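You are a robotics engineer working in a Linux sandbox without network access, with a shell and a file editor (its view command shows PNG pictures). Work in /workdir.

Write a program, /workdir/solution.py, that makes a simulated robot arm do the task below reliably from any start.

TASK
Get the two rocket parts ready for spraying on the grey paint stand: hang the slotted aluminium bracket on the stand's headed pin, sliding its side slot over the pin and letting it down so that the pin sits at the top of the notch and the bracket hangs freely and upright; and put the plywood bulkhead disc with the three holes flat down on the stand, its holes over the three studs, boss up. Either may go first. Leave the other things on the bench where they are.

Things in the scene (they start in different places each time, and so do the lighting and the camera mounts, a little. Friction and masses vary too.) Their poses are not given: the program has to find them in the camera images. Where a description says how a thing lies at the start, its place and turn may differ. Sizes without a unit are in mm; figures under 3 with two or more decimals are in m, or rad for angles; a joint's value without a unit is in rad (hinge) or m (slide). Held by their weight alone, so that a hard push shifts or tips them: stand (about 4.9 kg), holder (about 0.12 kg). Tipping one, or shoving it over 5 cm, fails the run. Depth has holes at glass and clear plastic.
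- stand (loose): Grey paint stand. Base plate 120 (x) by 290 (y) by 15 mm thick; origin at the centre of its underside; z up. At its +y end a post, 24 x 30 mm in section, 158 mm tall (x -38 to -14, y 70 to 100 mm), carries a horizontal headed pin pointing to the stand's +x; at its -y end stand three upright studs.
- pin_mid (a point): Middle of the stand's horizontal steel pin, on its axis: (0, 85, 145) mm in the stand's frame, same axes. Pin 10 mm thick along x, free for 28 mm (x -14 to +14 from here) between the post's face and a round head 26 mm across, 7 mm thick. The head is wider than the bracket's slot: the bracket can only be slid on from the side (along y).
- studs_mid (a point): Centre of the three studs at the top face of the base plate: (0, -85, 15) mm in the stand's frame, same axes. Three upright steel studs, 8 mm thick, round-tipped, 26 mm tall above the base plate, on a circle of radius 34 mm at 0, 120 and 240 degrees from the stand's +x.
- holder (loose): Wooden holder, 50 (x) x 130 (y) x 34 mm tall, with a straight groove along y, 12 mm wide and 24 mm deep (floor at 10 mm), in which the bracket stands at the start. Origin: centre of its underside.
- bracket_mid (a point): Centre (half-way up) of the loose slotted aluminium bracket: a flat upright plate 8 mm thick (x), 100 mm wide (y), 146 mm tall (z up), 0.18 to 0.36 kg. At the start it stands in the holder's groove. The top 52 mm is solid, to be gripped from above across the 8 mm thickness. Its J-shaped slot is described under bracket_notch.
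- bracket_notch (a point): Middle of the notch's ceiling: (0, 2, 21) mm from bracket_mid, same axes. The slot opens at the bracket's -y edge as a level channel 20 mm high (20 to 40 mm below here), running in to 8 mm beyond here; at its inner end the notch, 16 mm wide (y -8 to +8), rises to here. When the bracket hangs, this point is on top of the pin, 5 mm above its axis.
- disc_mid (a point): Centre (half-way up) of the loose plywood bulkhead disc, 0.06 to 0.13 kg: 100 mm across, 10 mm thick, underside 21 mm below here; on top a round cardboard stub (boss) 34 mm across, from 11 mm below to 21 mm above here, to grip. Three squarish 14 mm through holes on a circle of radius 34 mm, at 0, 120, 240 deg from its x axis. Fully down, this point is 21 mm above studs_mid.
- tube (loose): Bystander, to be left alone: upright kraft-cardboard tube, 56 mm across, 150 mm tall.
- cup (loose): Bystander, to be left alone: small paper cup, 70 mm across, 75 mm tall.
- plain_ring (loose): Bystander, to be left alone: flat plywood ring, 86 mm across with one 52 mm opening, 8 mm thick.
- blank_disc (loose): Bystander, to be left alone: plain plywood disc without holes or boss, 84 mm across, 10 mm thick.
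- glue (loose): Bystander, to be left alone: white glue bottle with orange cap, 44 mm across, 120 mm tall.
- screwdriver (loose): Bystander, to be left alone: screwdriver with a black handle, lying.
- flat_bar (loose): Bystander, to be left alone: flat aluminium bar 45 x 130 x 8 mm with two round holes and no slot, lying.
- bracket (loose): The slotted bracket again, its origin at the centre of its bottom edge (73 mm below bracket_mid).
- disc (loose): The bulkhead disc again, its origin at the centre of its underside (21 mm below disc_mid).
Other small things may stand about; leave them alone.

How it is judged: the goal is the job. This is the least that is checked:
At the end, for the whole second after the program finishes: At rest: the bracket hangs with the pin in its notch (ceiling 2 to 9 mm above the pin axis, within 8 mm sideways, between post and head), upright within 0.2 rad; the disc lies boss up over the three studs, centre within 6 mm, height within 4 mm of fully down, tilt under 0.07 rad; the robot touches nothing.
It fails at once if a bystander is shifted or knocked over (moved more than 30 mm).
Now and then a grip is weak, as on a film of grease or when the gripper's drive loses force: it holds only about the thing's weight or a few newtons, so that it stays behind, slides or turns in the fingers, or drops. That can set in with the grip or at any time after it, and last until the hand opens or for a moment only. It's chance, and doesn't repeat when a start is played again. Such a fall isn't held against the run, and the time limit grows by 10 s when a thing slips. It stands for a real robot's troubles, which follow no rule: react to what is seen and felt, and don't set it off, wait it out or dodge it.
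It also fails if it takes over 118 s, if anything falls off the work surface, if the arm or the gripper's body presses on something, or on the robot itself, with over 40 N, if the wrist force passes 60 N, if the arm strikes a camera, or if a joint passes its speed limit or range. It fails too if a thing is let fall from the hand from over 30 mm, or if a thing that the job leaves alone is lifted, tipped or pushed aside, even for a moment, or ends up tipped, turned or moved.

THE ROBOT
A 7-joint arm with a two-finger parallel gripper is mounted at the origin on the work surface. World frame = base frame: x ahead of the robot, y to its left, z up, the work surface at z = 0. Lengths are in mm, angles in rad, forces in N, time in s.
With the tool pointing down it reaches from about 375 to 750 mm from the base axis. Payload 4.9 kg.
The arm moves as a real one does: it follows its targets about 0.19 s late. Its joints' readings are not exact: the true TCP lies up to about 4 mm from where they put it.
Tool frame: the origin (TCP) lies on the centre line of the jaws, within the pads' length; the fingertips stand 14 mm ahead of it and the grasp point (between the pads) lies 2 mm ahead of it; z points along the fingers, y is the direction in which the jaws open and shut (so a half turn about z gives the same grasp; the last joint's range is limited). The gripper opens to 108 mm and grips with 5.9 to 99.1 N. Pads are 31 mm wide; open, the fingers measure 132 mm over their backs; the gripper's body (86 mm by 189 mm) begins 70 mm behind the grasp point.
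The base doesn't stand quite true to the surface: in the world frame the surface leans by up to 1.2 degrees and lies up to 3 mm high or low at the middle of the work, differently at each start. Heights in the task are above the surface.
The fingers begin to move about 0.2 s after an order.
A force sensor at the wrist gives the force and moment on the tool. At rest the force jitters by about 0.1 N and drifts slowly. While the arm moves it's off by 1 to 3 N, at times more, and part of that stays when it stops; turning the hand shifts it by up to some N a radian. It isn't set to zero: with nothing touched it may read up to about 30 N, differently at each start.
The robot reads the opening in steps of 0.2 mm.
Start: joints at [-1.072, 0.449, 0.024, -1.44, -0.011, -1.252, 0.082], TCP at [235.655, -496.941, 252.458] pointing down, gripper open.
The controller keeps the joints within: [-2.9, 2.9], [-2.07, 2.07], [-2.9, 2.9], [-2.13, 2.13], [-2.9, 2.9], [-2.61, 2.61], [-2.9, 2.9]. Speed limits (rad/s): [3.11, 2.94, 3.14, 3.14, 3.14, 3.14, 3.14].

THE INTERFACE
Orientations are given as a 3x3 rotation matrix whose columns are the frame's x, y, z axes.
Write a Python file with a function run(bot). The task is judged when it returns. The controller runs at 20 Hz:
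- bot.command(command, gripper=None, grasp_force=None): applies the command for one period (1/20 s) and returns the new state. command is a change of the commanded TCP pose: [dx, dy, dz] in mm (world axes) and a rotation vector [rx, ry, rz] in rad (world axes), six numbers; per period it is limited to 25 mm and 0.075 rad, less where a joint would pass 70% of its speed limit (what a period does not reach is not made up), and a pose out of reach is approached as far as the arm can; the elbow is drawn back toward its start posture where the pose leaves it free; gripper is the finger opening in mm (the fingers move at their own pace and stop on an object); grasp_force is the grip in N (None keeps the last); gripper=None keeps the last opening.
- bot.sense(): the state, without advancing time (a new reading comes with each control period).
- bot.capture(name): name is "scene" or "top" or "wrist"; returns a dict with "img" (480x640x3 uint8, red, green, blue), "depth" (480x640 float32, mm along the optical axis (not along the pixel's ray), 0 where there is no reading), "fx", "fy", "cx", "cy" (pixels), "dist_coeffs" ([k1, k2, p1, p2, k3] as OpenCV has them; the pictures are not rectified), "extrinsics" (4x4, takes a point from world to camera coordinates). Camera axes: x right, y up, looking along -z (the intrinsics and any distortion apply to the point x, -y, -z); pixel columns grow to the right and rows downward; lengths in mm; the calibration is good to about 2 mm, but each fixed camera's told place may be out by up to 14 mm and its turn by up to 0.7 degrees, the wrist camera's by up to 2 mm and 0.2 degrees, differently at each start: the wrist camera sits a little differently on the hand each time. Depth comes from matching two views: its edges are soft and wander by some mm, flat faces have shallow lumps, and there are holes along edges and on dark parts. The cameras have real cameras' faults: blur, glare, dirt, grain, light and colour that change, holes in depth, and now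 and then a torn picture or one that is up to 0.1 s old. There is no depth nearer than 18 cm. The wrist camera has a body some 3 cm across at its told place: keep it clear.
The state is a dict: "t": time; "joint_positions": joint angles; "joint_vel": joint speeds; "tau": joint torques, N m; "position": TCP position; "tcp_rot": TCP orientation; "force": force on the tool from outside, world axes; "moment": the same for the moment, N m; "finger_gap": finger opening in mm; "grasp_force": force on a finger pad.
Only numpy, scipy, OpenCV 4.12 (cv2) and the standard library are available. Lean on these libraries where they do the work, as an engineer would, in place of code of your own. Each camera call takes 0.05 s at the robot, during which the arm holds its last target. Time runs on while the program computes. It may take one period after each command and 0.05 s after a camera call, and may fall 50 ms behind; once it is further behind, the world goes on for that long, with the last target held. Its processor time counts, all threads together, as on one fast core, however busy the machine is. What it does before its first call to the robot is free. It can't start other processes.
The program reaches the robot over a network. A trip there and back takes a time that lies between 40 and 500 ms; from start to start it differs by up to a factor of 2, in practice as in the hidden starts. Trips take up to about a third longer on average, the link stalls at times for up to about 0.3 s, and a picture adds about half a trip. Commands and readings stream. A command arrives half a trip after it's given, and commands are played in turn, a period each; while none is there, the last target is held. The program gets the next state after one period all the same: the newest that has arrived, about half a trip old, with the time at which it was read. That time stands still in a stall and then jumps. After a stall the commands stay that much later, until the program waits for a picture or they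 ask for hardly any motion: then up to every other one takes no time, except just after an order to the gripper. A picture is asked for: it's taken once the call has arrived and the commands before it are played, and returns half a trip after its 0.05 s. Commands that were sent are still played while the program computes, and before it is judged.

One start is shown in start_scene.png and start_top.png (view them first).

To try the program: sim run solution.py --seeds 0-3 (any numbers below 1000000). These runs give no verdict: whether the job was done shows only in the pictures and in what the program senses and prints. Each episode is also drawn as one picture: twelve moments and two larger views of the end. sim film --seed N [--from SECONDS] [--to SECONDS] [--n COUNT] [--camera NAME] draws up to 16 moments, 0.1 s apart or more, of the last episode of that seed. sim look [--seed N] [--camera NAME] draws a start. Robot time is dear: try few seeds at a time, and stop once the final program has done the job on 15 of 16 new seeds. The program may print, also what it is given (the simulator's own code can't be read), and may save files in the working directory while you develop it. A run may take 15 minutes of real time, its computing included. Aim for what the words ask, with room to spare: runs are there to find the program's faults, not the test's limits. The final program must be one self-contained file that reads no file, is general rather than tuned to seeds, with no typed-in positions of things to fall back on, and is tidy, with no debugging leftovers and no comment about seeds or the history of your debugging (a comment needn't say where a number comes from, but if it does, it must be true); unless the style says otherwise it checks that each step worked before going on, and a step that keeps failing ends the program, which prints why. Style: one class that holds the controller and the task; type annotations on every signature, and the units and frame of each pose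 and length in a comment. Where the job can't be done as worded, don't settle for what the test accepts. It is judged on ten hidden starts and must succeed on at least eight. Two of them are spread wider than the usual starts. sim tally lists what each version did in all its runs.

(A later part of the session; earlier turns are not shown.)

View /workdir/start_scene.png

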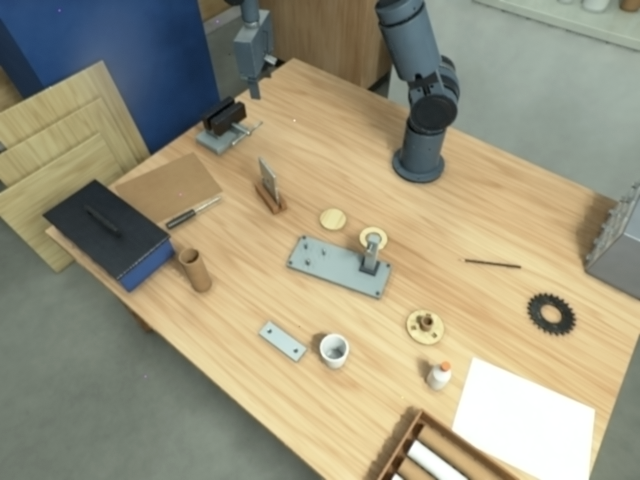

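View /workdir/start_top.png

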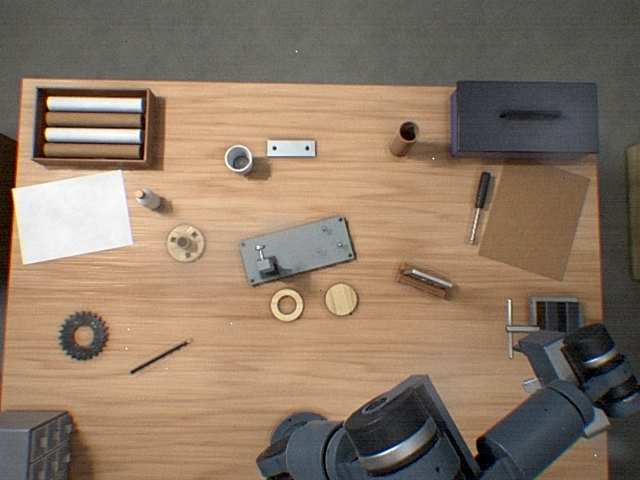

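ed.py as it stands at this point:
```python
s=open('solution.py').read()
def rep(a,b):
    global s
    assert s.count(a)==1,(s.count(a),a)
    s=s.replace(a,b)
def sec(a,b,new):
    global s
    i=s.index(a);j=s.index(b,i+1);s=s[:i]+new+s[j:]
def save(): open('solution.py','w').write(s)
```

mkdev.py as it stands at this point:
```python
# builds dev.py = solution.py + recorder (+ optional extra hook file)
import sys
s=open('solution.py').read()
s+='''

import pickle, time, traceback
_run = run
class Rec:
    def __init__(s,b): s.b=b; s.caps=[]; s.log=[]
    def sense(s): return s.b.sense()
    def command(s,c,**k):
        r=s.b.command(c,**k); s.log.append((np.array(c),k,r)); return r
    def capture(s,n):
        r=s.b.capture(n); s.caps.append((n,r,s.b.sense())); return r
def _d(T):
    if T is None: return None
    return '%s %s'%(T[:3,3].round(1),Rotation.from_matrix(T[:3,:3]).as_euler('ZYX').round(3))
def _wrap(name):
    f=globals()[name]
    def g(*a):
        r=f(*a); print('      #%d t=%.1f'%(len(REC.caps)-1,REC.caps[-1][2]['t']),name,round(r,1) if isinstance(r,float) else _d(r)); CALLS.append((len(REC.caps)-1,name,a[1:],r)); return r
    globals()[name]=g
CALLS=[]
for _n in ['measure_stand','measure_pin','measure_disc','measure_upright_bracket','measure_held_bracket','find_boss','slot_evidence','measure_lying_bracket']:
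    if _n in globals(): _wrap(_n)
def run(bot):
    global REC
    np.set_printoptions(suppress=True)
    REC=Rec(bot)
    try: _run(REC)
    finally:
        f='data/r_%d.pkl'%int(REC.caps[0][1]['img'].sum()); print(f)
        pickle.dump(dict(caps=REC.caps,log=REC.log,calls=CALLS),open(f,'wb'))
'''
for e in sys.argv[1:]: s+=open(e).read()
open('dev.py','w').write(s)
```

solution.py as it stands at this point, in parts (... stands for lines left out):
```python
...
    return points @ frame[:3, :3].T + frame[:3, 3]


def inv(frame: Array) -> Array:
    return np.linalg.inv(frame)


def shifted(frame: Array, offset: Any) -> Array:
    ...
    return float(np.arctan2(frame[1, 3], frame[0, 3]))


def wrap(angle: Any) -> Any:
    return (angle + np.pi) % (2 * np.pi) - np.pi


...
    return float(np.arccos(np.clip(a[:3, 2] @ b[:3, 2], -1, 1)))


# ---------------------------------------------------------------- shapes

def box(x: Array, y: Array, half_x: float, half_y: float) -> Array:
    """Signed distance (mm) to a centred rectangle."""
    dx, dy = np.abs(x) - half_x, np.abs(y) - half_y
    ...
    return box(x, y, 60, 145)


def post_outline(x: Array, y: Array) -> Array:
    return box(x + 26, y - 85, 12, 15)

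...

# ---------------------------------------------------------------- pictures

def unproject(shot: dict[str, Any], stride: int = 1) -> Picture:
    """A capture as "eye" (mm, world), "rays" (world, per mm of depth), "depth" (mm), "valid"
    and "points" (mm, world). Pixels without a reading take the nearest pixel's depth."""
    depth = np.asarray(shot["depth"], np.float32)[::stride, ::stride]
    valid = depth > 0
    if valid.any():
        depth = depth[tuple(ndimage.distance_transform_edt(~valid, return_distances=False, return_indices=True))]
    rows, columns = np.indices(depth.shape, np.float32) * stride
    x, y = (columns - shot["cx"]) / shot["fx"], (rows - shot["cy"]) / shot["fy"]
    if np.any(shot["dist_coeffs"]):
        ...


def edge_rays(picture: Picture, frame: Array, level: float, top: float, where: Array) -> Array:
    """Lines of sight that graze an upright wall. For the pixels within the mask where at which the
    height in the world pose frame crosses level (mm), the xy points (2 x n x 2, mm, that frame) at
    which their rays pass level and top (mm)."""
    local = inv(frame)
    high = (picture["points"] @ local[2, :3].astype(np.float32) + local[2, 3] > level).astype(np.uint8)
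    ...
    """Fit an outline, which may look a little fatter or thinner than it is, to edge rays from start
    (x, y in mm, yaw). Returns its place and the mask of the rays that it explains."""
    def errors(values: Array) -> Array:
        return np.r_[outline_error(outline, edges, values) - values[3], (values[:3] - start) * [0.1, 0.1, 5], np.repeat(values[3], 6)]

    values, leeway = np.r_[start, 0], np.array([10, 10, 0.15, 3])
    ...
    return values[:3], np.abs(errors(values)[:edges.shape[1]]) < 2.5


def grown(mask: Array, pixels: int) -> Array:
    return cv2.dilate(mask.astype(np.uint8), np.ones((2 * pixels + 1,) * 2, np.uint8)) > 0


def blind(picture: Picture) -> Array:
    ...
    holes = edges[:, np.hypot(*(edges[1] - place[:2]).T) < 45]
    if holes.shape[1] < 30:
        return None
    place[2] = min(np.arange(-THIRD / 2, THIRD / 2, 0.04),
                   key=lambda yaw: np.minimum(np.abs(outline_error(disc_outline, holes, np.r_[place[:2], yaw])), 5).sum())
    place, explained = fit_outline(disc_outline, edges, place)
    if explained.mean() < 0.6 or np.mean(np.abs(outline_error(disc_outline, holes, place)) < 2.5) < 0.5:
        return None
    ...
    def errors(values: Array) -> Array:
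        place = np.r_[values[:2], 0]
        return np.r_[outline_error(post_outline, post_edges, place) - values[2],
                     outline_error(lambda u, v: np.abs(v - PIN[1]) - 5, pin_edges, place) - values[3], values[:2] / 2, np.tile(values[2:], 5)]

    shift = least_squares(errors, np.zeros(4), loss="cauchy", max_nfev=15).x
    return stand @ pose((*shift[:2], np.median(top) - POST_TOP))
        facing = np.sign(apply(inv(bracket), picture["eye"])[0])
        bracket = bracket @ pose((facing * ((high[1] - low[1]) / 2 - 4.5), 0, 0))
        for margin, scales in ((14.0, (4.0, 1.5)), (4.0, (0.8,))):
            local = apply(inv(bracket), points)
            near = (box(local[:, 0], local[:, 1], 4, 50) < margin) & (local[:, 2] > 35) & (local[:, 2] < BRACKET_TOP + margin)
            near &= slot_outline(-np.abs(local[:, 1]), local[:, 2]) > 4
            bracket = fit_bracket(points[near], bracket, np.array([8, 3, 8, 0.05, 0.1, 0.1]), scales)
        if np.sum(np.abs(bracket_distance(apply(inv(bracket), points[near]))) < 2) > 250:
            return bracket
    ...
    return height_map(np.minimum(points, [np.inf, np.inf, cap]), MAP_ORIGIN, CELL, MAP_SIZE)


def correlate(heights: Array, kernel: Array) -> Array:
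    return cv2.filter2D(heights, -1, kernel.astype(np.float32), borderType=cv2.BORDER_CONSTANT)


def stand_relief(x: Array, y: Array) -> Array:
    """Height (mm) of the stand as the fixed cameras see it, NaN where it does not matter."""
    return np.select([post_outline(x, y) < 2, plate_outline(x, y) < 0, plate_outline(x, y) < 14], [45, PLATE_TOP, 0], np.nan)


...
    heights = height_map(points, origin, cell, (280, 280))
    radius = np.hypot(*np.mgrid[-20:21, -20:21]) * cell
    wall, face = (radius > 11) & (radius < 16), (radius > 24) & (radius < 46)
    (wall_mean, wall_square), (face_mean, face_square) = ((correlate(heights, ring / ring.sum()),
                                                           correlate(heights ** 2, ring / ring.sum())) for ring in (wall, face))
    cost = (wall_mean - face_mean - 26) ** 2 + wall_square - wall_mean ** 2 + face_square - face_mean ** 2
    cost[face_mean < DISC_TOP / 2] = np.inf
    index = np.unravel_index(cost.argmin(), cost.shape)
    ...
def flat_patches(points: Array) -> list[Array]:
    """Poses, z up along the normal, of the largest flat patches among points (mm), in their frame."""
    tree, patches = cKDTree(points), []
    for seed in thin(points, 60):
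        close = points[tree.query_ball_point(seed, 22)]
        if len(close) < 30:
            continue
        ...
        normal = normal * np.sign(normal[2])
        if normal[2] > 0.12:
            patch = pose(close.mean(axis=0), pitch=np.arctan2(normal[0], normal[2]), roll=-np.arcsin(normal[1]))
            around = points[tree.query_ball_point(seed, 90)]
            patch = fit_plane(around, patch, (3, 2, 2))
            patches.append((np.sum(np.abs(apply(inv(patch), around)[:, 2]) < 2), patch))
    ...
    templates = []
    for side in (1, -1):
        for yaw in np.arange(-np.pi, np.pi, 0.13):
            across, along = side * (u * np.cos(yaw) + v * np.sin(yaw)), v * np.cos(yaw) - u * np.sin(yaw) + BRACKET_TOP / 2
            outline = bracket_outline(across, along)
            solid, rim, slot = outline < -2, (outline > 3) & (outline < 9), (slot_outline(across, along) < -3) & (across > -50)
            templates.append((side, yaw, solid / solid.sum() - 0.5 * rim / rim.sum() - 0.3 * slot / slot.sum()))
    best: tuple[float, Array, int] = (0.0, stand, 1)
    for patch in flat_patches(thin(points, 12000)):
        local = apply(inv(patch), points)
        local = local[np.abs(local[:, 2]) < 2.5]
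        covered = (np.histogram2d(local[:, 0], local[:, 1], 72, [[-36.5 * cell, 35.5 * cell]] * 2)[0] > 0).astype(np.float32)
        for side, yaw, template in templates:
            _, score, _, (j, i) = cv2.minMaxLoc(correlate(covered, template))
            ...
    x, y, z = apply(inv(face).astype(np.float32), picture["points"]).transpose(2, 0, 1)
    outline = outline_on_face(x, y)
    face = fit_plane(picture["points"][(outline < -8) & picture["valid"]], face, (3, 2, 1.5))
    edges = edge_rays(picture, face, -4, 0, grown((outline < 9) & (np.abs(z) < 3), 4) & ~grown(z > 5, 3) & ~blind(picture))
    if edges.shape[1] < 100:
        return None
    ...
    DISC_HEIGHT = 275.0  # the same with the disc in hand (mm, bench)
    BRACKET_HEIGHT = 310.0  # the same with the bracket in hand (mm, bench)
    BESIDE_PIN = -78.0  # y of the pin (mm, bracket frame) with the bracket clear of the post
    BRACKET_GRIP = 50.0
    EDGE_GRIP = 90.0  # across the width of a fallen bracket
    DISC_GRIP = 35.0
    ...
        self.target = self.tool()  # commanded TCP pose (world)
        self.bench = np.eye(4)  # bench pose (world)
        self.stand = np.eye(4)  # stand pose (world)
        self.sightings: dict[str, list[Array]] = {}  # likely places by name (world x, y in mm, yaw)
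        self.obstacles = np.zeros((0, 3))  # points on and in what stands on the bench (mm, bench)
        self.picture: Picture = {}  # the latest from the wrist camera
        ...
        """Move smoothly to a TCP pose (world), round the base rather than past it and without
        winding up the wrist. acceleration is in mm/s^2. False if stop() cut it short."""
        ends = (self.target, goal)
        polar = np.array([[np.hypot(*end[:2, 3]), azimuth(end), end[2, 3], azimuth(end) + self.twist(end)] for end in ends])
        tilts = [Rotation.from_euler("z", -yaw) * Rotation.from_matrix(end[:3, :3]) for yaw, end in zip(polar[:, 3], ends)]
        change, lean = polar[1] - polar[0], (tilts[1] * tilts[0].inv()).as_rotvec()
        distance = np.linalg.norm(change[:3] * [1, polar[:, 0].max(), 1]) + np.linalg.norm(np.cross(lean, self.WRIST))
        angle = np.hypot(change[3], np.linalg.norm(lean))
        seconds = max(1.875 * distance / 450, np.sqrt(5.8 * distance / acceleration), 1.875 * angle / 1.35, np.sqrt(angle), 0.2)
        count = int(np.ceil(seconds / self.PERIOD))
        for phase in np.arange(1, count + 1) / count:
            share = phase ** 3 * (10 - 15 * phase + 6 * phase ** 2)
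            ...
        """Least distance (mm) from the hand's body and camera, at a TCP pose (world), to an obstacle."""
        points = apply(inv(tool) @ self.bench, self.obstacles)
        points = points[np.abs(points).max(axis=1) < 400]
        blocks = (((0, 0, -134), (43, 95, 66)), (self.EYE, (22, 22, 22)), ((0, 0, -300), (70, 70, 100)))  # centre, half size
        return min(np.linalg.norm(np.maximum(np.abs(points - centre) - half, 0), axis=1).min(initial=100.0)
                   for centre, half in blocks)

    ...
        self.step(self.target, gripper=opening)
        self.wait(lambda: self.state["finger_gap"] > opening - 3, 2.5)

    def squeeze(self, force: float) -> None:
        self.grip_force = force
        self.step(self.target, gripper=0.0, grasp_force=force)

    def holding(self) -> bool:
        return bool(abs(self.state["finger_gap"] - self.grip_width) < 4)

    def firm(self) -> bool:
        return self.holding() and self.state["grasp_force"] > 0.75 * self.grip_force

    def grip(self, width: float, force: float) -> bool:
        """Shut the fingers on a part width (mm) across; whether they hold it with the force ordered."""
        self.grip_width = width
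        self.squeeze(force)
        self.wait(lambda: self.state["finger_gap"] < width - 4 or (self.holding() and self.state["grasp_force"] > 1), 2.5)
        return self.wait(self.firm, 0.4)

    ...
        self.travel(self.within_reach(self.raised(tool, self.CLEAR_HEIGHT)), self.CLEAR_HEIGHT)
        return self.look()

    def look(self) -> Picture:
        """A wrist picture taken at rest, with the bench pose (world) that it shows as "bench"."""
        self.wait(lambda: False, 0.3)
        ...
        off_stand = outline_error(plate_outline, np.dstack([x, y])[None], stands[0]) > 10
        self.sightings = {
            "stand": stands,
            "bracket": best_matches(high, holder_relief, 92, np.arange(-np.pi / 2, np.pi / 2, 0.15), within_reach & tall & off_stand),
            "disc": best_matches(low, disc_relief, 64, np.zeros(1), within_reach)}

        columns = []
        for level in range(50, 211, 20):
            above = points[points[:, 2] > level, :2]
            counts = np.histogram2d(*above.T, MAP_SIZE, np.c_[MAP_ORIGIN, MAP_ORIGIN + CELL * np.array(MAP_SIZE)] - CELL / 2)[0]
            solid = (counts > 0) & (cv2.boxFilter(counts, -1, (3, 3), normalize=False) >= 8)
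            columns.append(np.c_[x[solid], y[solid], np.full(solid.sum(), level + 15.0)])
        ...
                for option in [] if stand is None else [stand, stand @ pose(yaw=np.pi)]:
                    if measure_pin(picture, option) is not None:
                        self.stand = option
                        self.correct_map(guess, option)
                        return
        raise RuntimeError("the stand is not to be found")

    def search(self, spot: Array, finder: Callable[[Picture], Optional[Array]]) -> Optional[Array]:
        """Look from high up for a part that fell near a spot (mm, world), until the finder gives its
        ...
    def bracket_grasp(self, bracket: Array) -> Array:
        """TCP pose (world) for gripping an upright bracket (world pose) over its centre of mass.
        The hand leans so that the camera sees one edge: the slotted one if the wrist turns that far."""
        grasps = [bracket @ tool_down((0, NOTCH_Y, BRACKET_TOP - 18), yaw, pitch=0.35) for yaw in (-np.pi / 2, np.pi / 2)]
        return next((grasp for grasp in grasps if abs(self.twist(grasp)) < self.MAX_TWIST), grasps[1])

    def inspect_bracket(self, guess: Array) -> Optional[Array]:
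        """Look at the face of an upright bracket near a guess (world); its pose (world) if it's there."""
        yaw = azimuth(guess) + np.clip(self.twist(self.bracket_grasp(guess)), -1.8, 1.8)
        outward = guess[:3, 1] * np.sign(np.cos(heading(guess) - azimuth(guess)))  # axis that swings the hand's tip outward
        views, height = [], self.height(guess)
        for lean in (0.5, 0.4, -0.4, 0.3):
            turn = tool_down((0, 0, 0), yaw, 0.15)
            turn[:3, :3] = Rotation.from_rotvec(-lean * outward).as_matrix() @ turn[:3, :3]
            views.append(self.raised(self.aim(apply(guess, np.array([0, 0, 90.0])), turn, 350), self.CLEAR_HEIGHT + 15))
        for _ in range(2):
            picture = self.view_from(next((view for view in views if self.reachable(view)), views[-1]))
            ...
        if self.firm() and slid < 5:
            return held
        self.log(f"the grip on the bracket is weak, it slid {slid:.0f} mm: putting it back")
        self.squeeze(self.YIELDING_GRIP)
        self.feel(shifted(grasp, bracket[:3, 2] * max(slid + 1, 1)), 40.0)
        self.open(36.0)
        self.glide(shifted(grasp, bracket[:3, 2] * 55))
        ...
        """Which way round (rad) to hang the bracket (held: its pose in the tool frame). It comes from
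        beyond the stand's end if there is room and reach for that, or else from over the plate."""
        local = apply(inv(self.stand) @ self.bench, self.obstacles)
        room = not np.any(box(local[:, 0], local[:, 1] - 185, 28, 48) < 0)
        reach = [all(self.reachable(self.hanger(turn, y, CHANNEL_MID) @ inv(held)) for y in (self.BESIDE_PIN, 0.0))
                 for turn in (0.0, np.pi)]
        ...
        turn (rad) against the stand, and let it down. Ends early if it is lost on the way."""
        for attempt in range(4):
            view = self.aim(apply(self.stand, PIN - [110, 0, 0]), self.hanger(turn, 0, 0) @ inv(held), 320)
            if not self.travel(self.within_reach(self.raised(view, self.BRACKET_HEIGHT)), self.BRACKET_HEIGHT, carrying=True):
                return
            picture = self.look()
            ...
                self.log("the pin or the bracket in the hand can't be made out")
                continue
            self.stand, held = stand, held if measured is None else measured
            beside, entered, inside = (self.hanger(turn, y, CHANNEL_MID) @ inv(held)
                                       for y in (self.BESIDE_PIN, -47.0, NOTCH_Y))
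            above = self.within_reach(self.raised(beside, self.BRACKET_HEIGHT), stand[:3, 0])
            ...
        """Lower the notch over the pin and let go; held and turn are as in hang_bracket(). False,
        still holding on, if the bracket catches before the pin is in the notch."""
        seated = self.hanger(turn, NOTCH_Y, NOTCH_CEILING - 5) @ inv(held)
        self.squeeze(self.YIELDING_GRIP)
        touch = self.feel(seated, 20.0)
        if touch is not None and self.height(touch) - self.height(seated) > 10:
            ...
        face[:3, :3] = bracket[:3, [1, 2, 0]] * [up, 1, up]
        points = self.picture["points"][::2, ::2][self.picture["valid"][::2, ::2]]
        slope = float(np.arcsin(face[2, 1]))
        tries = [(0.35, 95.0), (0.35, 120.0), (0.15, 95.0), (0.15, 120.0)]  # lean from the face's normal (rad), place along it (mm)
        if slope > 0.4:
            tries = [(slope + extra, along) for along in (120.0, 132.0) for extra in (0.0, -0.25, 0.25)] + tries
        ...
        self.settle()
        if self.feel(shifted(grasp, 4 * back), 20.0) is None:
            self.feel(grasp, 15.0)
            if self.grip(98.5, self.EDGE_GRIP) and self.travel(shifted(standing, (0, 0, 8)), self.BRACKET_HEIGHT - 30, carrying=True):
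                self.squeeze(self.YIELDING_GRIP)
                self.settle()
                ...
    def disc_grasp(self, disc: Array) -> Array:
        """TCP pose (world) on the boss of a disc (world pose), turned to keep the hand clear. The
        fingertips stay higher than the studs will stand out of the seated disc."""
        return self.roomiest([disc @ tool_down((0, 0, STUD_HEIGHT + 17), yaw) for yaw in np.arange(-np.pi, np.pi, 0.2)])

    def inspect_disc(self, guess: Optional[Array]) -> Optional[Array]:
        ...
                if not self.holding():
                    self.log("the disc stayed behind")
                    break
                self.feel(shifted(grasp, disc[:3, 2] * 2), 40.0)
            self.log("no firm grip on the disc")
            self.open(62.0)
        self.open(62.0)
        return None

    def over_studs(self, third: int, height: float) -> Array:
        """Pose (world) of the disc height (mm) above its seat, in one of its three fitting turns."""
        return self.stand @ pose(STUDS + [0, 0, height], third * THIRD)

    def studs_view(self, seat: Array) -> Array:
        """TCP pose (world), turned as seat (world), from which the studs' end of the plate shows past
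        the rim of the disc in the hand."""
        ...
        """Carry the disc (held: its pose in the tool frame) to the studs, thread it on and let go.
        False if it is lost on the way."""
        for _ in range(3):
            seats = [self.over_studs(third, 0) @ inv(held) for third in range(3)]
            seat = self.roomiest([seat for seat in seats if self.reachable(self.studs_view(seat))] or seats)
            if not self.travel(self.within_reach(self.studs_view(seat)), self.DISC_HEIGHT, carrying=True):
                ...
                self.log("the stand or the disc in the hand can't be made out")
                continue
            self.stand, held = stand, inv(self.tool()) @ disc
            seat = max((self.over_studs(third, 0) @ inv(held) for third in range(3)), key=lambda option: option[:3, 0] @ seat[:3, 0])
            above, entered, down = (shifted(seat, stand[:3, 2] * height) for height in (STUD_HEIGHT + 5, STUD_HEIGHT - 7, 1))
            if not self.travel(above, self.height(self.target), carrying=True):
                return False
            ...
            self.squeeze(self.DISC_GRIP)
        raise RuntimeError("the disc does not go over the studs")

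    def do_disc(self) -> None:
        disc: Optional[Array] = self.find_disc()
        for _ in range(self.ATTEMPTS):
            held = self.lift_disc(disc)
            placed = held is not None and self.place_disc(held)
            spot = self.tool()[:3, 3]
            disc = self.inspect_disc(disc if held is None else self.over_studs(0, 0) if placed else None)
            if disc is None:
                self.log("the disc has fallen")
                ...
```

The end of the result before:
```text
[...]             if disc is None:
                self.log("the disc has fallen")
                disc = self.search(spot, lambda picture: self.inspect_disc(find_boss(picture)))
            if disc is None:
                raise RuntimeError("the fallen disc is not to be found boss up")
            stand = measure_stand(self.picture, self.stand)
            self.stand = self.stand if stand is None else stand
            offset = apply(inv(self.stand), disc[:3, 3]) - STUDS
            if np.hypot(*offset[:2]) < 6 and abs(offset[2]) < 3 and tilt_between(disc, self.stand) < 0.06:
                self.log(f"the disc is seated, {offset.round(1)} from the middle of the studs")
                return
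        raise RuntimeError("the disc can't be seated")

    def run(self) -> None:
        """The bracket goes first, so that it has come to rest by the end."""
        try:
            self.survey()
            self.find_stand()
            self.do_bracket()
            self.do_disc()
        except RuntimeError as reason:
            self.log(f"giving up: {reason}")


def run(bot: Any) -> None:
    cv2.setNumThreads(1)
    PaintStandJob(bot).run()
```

```bash
cd /workdir; python3 - <<'E'
from ed import *
rep("                self.feel(shifted(grasp, disc[:3, 2] * 2), 40.0)","                self.squeeze(self.YIELDING_GRIP)\n                self.feel(shifted(grasp, disc[:3, 2] * 2), 40.0)")
# corridor
rep("def post_outline(",'''def approach_outline(x: Array, y: Array) -> Array:
    """The ground beyond the stand's end that the bracket passes over on its way onto the pin."""
    return box(x, y - 185, 28, 48)


def post_outline(''')
rep("                        self.correct_map(guess, option)\n",'''                        self.correct_map(guess, option)
                        x, y, z = apply(inv(option), picture["points"][picture["valid"]]).T
                        self.approach_free = np.sum((approach_outline(x, y) < 0) & (z > self.PASSABLE)) < 10
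''')
rep("room = not np.any(box(local[:, 0], local[:, 1] - 185, 28, 48) < 0)","room = self.approach_free and not np.any((approach_outline(*local.T[:2]) < 0) & (local[:, 2] > 100))")
rep("        self.sightings: dict","        self.approach_free = False  # nothing seen from close by is in the bracket's way to the pin\n        self.sightings: dict")
rep("    BRACKET_GRIP =","    SLIDE_LEVEL = CHANNEL_MID - 1  # z of the pin (mm, bracket frame) as the bracket slides on\n    PASSABLE = PIN[2] - SLIDE_LEVEL - 5  # height that the bracket then clears (mm, stand frame)\n    BRACKET_GRIP =")
rep("beside, entered, inside = (self.hanger(turn, y, CHANNEL_MID)","beside, entered, inside = (self.hanger(turn, y, self.SLIDE_LEVEL)")
# tidy
rep("def unproject(shot: dict[str, Any], stride: int = 1)","def unproject(shot: dict[str, Any])")
rep("np.float32)[::stride, ::stride]","np.float32)")
rep("np.float32) * stride","np.float32)")
rep("for seed in thin(points, 60):\n        close = points[tree.query_ball_point(seed, 22)]","for sample in thin(points, 60):\n        close = points[tree.query_ball_point(sample, 22)]")
rep("query_ball_point(seed, 90)","query_ball_point(sample, 90)")
rep("def inv(frame: Array) -> Array:\n",'def inv(frame: Array) -> Array:\n    """The pose (mm) that undoes the given one."""\n')
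rep("def wrap(angle: Any) -> Any:\n",'def wrap(angle: float) -> float:\n    """The same angle (rad) between -pi and pi."""\n')
rep("---- shapes\n","---- shapes\n# An outline gives the signed distance (mm, negative inside) of points in the thing's frame (mm).\n")
rep("def grown(mask: Array, pixels: int) -> Array:\n",'def grown(mask: Array, pixels: int) -> Array:\n    """The mask, widened by so many pixels."""\n')
rep("def correlate(heights: Array, kernel: Array) -> Array:\n",'def correlate(heights: Array, kernel: Array) -> Array:\n    """The kernel\'s weighted sum around every cell of a map."""\n')
rep('''For the pixels within the mask where at which the
    height in the world pose frame crosses level (mm), the xy points (2 x n x 2, mm, that frame) at
    which their rays pass level and top (mm)."""''','''Takes the pixels, within a mask, at which the height
    in a frame (world pose) crosses level (mm), and gives the xy points (2 x n x 2, mm, that frame)
    at which their rays pass the heights level and top (mm)."""''')
rep("    def squeeze(self, force: float) -> None:\n",'    def squeeze(self, force: float) -> None:\n        """Order the fingers shut with a force (N)."""\n')
rep("    def holding(self) -> bool:\n",'    def holding(self) -> bool:\n        """Whether the fingers are as far apart as the part is wide."""\n')
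rep("    def firm(self) -> bool:\n",'    def firm(self) -> bool:\n        """Whether they also press with the force ordered."""\n')
rep("    def do_disc(self) -> None:\n",'    def do_disc(self) -> None:\n        """Seat the disc, picking it up anew wherever a weak grip leaves it."""\n')
rep("def look(self) -> Picture:","def look(self) -> Picture:")
# long lines
rep("        return np.r_[outline_error(outline, edges, values) - values[3], (values[:3] - start) * [0.1, 0.1, 5], np.repeat(values[3], 6)]",
    "        priors = np.r_[(values[:3] - start) * [0.1, 0.1, 5], np.repeat(values[3], 6)]\n        return np.r_[outline_error(outline, edges, values) - values[3], priors]")
rep('''    place[2] = min(np.arange(-THIRD / 2, THIRD / 2, 0.04),
                   key=lambda yaw: np.minimum(np.abs(outline_error(disc_outline, holes, np.r_[place[:2], yaw])), 5).sum())
''','''    yaws = np.arange(-THIRD / 2, THIRD / 2, 0.04)
    misses = [np.minimum(np.abs(outline_error(disc_outline, holes, np.r_[place[:2], yaw])), 5).sum() for yaw in yaws]
    place[2] = yaws[np.argmin(misses)]
''')
rep("pin_edges, place) - values[3], values[:2] / 2,","pin_edges, place) - values[3],\n                     values[:2] / 2,")
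rep("            near = (box(local[:, 0], local[:, 1], 4, 50) < margin) & (local[:, 2] > 35) & (local[:, 2] < BRACKET_TOP + margin)\n            near &= slot_outline(-np.abs(local[:, 1]), local[:, 2]) > 4\n",
    "            near = (box(x, y, 4, 50) < margin) & (z > 35) & (z < BRACKET_TOP + margin)\n            near &= slot_outline(-np.abs(y), z) > 4  # the slot may be on either side\n")
rep("            local = apply(inv(bracket), points)\n            near =","            x, y, z = apply(inv(bracket), points).T\n            near =")
rep("    return np.select([post_outline(x, y) < 2, plate_outline(x, y) < 0, plate_outline(x, y) < 14],","    plate = plate_outline(x, y)\n    return np.select([post_outline(x, y) < 2, plate < 0, plate < 14],")
rep('''    (wall_mean, wall_square), (face_mean, face_square) = ((correlate(heights, ring / ring.sum()),
                                                           correlate(heights ** 2, ring / ring.sum())) for ring in (wall, face))
''','''    wall_mean, face_mean = (correlate(heights, ring / ring.sum()) for ring in (wall, face))
    wall_square, face_square = (correlate(heights ** 2, ring / ring.sum()) for ring in (wall, face))
''')
rep("            across, along = side * (u * np.cos(yaw) + v * np.sin(yaw)), v * np.cos(yaw) - u * np.sin(yaw) + BRACKET_TOP / 2\n","            across = side * (u * np.cos(yaw) + v * np.sin(yaw))\n            along = v * np.cos(yaw) - u * np.sin(yaw) + BRACKET_TOP / 2\n")
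rep("            solid, rim, slot = outline < -2, (outline > 3) & (outline < 9), (slot_outline(across, along) < -3) & (across > -50)\n","            solid, rim = outline < -2, (outline > 3) & (outline < 9)\n            slot = (slot_outline(across, along) < -3) & (across > -50)\n")
rep("        covered = (np.histogram2d(local[:, 0], local[:, 1], 72, [[-36.5 * cell, 35.5 * cell]] * 2)[0] > 0).astype(np.float32)","        counts = np.histogram2d(local[:, 0], local[:, 1], 72, [[-36.5 * cell, 35.5 * cell]] * 2)[0]\n        covered = (counts > 0).astype(np.float32)")
rep("    edges = edge_rays(picture, face, -4, 0, grown((outline < 9) & (np.abs(z) < 3), 4) & ~grown(z > 5, 3) & ~blind(picture))","    usable = grown((outline < 9) & (np.abs(z) < 3), 4) & ~grown(z > 5, 3) & ~blind(picture)\n    edges = edge_rays(picture, face, -4, 0, usable)")
rep("np.array([[np.hypot(*end[:2, 3]), azimuth(end), end[2, 3], azimuth(end) + self.twist(end)] for end in ends])","np.array([[np.hypot(*end[:2, 3]), azimuth(end), end[2, 3], azimuth(end) + self.twist(end)]\n                          for end in ends])  # radius, bearing, height, yaw")
rep("Rotation.from_matrix(end[:3, :3]) for yaw, end in","Rotation.from_matrix(end[:3, :3])\n                 for yaw, end in")
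rep("acceleration), 1.875 * angle / 1.35,","acceleration),\n                      1.875 * angle / 1.35,")
rep("        blocks = (((0, 0, -134), (43, 95, 66)), (self.EYE, (22, 22, 22)), ((0, 0, -300), (70, 70, 100)))  # centre, half size\n","        # Body, camera and wrist, each as centre and half size (mm, tool frame).\n        blocks = (((0, 0, -134), (43, 95, 66)), (self.EYE, (22, 22, 22)), ((0, 0, -300), (70, 70, 100)))\n")
rep('''        self.wait(lambda: self.state["finger_gap"] < width - 4 or (self.holding() and self.state["grasp_force"] > 1), 2.5)''','''        self.wait(lambda: self.state["grasp_force"] > 1 if self.holding() else self.state["finger_gap"] < width, 2.5)''')
rep("np.pi / 2, 0.15), within_reach & tall & off_stand),","np.pi / 2, 0.15),\n                                    within_reach & tall & off_stand),")
rep("        columns = []\n","        columns, extent = [], np.c_[MAP_ORIGIN, MAP_ORIGIN + CELL * np.array(MAP_SIZE)] - CELL / 2\n")
rep("MAP_SIZE, np.c_[MAP_ORIGIN, MAP_ORIGIN + CELL * np.array(MAP_SIZE)] - CELL / 2)[0]","MAP_SIZE, extent)[0]")
rep("        grasps = [bracket @ tool_down((0, NOTCH_Y, BRACKET_TOP - 18), yaw, pitch=0.35) for yaw in (-np.pi / 2, np.pi / 2)]","        grasps = [bracket @ tool_down((0, NOTCH_Y, BRACKET_TOP - 18), way * np.pi / 2, pitch=0.35) for way in (-1, 1)]")
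rep("        outward = guess[:3, 1] * np.sign(np.cos(heading(guess) - azimuth(guess)))  # axis that swings the hand's tip outward\n        views, height = [], self.height(guess)\n","        hinge = guess[:3, 1] * np.sign(np.cos(heading(guess) - azimuth(guess)))  # world\n        views, height, middle = [], self.height(guess), apply(guess, np.array([0, 0, 90.0]))\n")
rep("-lean * outward","-lean * hinge")
rep("for lean in (0.5, 0.4, -0.4, 0.3):","for lean in (0.5, 0.4, -0.4, 0.3):  # positive: looking away from the base")
rep("self.aim(apply(guess, np.array([0, 0, 90.0])), turn, 350)","self.aim(middle, turn, 350)")
rep("            if not self.travel(self.within_reach(self.raised(view, self.BRACKET_HEIGHT)), self.BRACKET_HEIGHT, carrying=True):","            view = self.within_reach(self.raised(view, self.BRACKET_HEIGHT))\n            if not self.travel(view, self.BRACKET_HEIGHT, carrying=True):")
rep("        tries = [(0.35, 95.0), (0.35, 120.0), (0.15, 95.0), (0.15, 120.0)]  # lean from the face's normal (rad), place along it (mm)","        # Each try is a lean from the face's normal (rad) and a height on the bracket (mm).\n        tries = [(0.35, 95.0), (0.35, 120.0), (0.15, 95.0), (0.15, 120.0)]")
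rep("            if self.grip(98.5, self.EDGE_GRIP) and self.travel(shifted(standing, (0, 0, 8)), self.BRACKET_HEIGHT - 30, carrying=True):","            hovering = shifted(standing, (0, 0, 8))\n            if self.grip(98.5, self.EDGE_GRIP) and self.travel(hovering, self.BRACKET_HEIGHT - 30, carrying=True):")
rep("        return self.roomiest([disc @ tool_down((0, 0, STUD_HEIGHT + 17), yaw) for yaw in np.arange(-np.pi, np.pi, 0.2)])","        yaws = np.arange(-np.pi, np.pi, 0.2)\n        return self.roomiest([disc @ tool_down((0, 0, STUD_HEIGHT + 17), yaw) for yaw in yaws])")
rep("            seat = max((self.over_studs(third, 0) @ inv(held) for third in range(3)), key=lambda option: option[:3, 0] @ seat[:3, 0])\n            above, entered, down = (shifted(seat, stand[:3, 2] * height) for height in (STUD_HEIGHT + 5, STUD_HEIGHT - 7, 1))",
 "            seat = max(self.seats(held), key=lambda option: option[:3, 0] @ self.target[:3, 0])\n            above, entered, down = (shifted(seat, stand[:3, 2] * height)\n                                    for height in (STUD_HEIGHT + 5, STUD_HEIGHT - 7, 1))")
rep("seats = [self.over_studs(third, 0) @ inv(held) for third in range(3)]","seats = self.seats(held)")
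sec("    def over_studs","    def studs_view",'''    def seats(self, held: Array) -> list[Array]:
        """The three TCP poses (world) that put the disc (held: its pose in the tool frame) in its seat."""
        return [self.stand @ pose(STUDS, third * THIRD) @ inv(held) for third in range(3)]

''')
rep("self.over_studs(0, 0)","self.stand @ pose(STUDS)")
save()
E
awk 'length>120{print FNR": "$0}' solution.py; python3 -c "import solution"; python3 mkdev.py; sim run dev.py --seeds 7,12 | grep -v slot_ev
```

```text
seed 7: ran (58.18 s, 1.23 s of it while the program computed)
  peaks (forces smoothed over 0.04 s; joint_speed as a share of its limit): {'wrist_N': 4.31, 'joint_speed': 0.35}
  printed:
          #2 t=6.4 measure_stand [678.3  12.5   3.3] [-0.16   0.001  0.018]
          #2 t=6.4 measure_pin [679.8  11.6   2.3] [-0.16   0.001  0.018]
          #3 t=10.2 measure_upright_bracket [ 513.8 -339.3    6.2] [-0.05  -0.007  0.013]
          #4 t=16.9 measure_held_bracket [ 47.   -0.  120.7] [-1.571  0.     2.805]
          #5 t=20.9 measure_pin [678.3  12.6   2.6] [-0.16   0.001  0.018]
          #5 t=20.9 measure_held_bracket [ 47.6  -0.  119.9] [-1.571  0.     2.804]
          #6 t=33.5 measure_upright_bracket [690.9  91.7  59.9] [-0.155 -0.002 -0.026]
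      33.5 s  the notch's ceiling is at [-0.5  2.2  4.6] mm from the pin, the bracket's tilt 0.04 rad
          #7 t=37.0 find_boss [503.7 377.1   6.5] [ 0.    -0.002  0.017]
          #7 t=37.0 measure_disc [504.4 377.3   7.5] [-0.482  0.004  0.015]
          #8 t=46.5 measure_stand [678.9  12.2   3.3] [-0.163  0.001  0.019]
          #8 t=46.5 measure_disc [621.2 -28.  232.1] [-0.171  0.002  0.014]
          #9 t=56.5 find_boss [665.8 -71.5  16.4] [ 0.    -0.002  0.019]
          #9 t=56.5 measure_disc [665.2 -72.1  16.5] [-0.152 -0.     0.018]
          #9 t=56.5 measure_stand [679.   12.6   3.1] [-0.158  0.001  0.019]
      56.5 s  the disc is seated, [-0.3 -0.5 -0. ] from the middle of the studs
    data/r_73110270.pkl
seed 12: ran (56.47 s, 1.04 s of it while the program computed)
  peaks (forces smoothed over 0.04 s; joint_speed as a share of its limit): {'wrist_N': 4.52, 'joint_speed': 0.53}
  printed:
          #2 t=6.1 measure_stand [688.6 -15.2   2.9] [-0.189 -0.009 -0.004]
          #2 t=6.1 measure_pin [689.1 -15.8   2.4] [-0.189 -0.009 -0.004]
          #3 t=9.6 measure_upright_bracket [ 525.9 -227.3   13.6] [-0.046 -0.012 -0.005]
          #4 t=15.7 measure_held_bracket [ 48.3   0.  121.2] [-1.571  0.     2.786]
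          #5 t=19.2 measure_pin [687.7 -17.    2.4] [-0.189 -0.009 -0.004]
          #5 t=19.2 measure_held_bracket [ 50.3  -0.  126. ] [-1.571  0.     2.804]
          #6 t=31.7 measure_upright_bracket [702.9  66.4  57.8] [-0.192 -0.011 -0.009]
      31.7 s  the notch's ceiling is at [-0.5  1.9  4.8] mm from the pin, the bracket's tilt 0.01 rad
          #7 t=34.5 find_boss [595.8 206.9  -1.5] [-0.    -0.008 -0.01 ]
          #7 t=34.5 measure_disc [595.8 206.   -0.4] [ 0.454 -0.005 -0.009]
          #8 t=44.3 measure_stand [688.5 -15.5   3.4] [-0.187 -0.009 -0.004]
          #8 t=44.3 measure_disc [582.8 -93.4 234.1] [ 1.883  0.011 -0.009]
          #9 t=54.8 find_boss [673.2 -99.5  18.2] [-0.    -0.008 -0.007]
          #9 t=54.8 measure_disc [673.4 -98.8  18.2] [-0.188 -0.01  -0.004]
          #9 t=54.8 measure_stand [688.6 -16.5   2.9] [-0.188 -0.01  -0.005]
      54.8 s  the disc is seated, [ 0.7  1.2 -0.1] from the middle of the studs
    data/r_103557157.pkl
seed 7 drawn, picture: /workdir/pics/film_32_7.png
seed 12 drawn, picture: /workdir/pics/film_32_12.png
2 run
```

View /workdir/pics/film_32_12.png

```bash
cd /workdir; sim run solution.py --seeds 100-105
```

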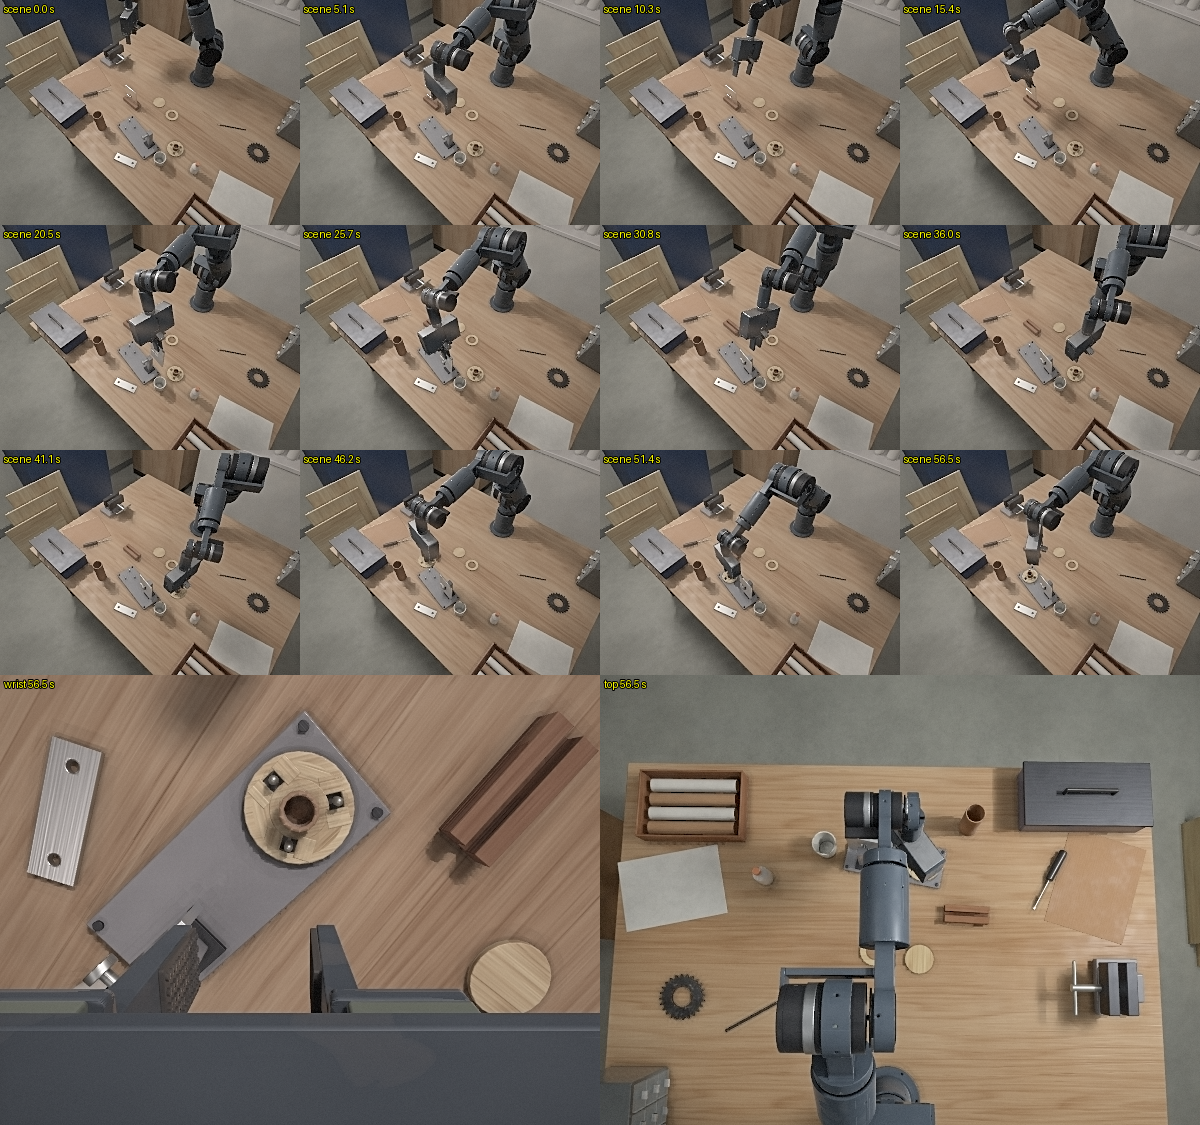

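```text
seed 100: ran (52.76 s, 1.13 s of it while the program computed)
  peaks (forces smoothed over 0.04 s; joint_speed as a share of its limit): {'wrist_N': 3.84, 'joint_speed': 0.34}
  printed:
      29.3 s  the notch's ceiling is at [0.2 0.3 4.6] mm from the pin, the bracket's tilt 0.01 rad
      51.2 s  the disc is seated, [-0.4  1.  -0.1] from the middle of the studs
seed 101: ran (56.43 s, 1.2 s of it while the program computed)
  peaks (forces smoothed over 0.04 s; joint_speed as a share of its limit): {'wrist_N': 19.52, 'joint_speed': 0.37}
  printed:
      16.1 s  the bracket stayed behind
      39.8 s  the notch's ceiling is at [-0.5  2.   4.2] mm from the pin, the bracket's tilt 0.02 rad
      52.3 s  the stand or the disc in the hand can't be made out
      53.5 s  the stand or the disc in the hand can't be made out
      54.8 s  the stand or the disc in the hand can't be made out
      54.8 s  giving up: the disc does not go over the studs
seed 102: ran (49.93 s, 1.15 s of it while the program computed)
  peaks (forces smoothed over 0.04 s; joint_speed as a share of its limit): {'wrist_N': 4.0, 'joint_speed': 0.32}
  printed:
      28.1 s  the notch's ceiling is at [0.3 0.7 4.9] mm from the pin, the bracket's tilt 0.02 rad
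      48.3 s  the disc is seated, [-0.2 -0.8 -0.1] from the middle of the studs
seed 103: ran (53.71 s, 0.95 s of it while the program computed)
  peaks (forces smoothed over 0.04 s; joint_speed as a share of its limit): {'wrist_N': 21.87, 'joint_speed': 0.35}
  printed:
      29.5 s  the notch's ceiling is at [-0.9  0.7  4.4] mm from the pin, the bracket's tilt 0.02 rad
      52.1 s  the disc is seated, [-0.   1.2 -0. ] from the middle of the studs
seed 104: ran (53.06 s, 0.91 s of it while the program computed)
  peaks (forces smoothed over 0.04 s; joint_speed as a share of its limit): {'wrist_N': 3.39, 'joint_speed': 0.45}
  printed:
      30.1 s  the notch's ceiling is at [-0.9  1.1  4.4] mm from the pin, the bracket's tilt 0.02 rad
      51.5 s  the disc is seated, [-0.4 -0.1 -0.2] from the middle of the studs
seed 105: ran (52.41 s, 0.75 s of it while the program computed)
  peaks (forces smoothed over 0.04 s; joint_speed as a share of its limit): {'wrist_N': 3.82, 'joint_speed': 0.49}
  printed:
      29.2 s  the notch's ceiling is at [-0.3  1.4  4.3] mm from the pin, the bracket's tilt 0.06 rad
      50.9 s  the disc is seated, [0.1 0.3 0.1] from the middle of the studs
seed 100 drawn, picture: /workdir/pics/film_38_100.png
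seed 101 drawn, picture: /workdir/pics/film_38_101.png
seed 102 drawn, picture: /workdir/pics/film_38_102.png
seed 103 drawn, picture: /workdir/pics/film_38_103.png
seed 104 drawn, picture: /workdir/pics/film_38_104.png
seed 105 drawn, picture: /workdir/pics/film_38_105.png
6 run
```

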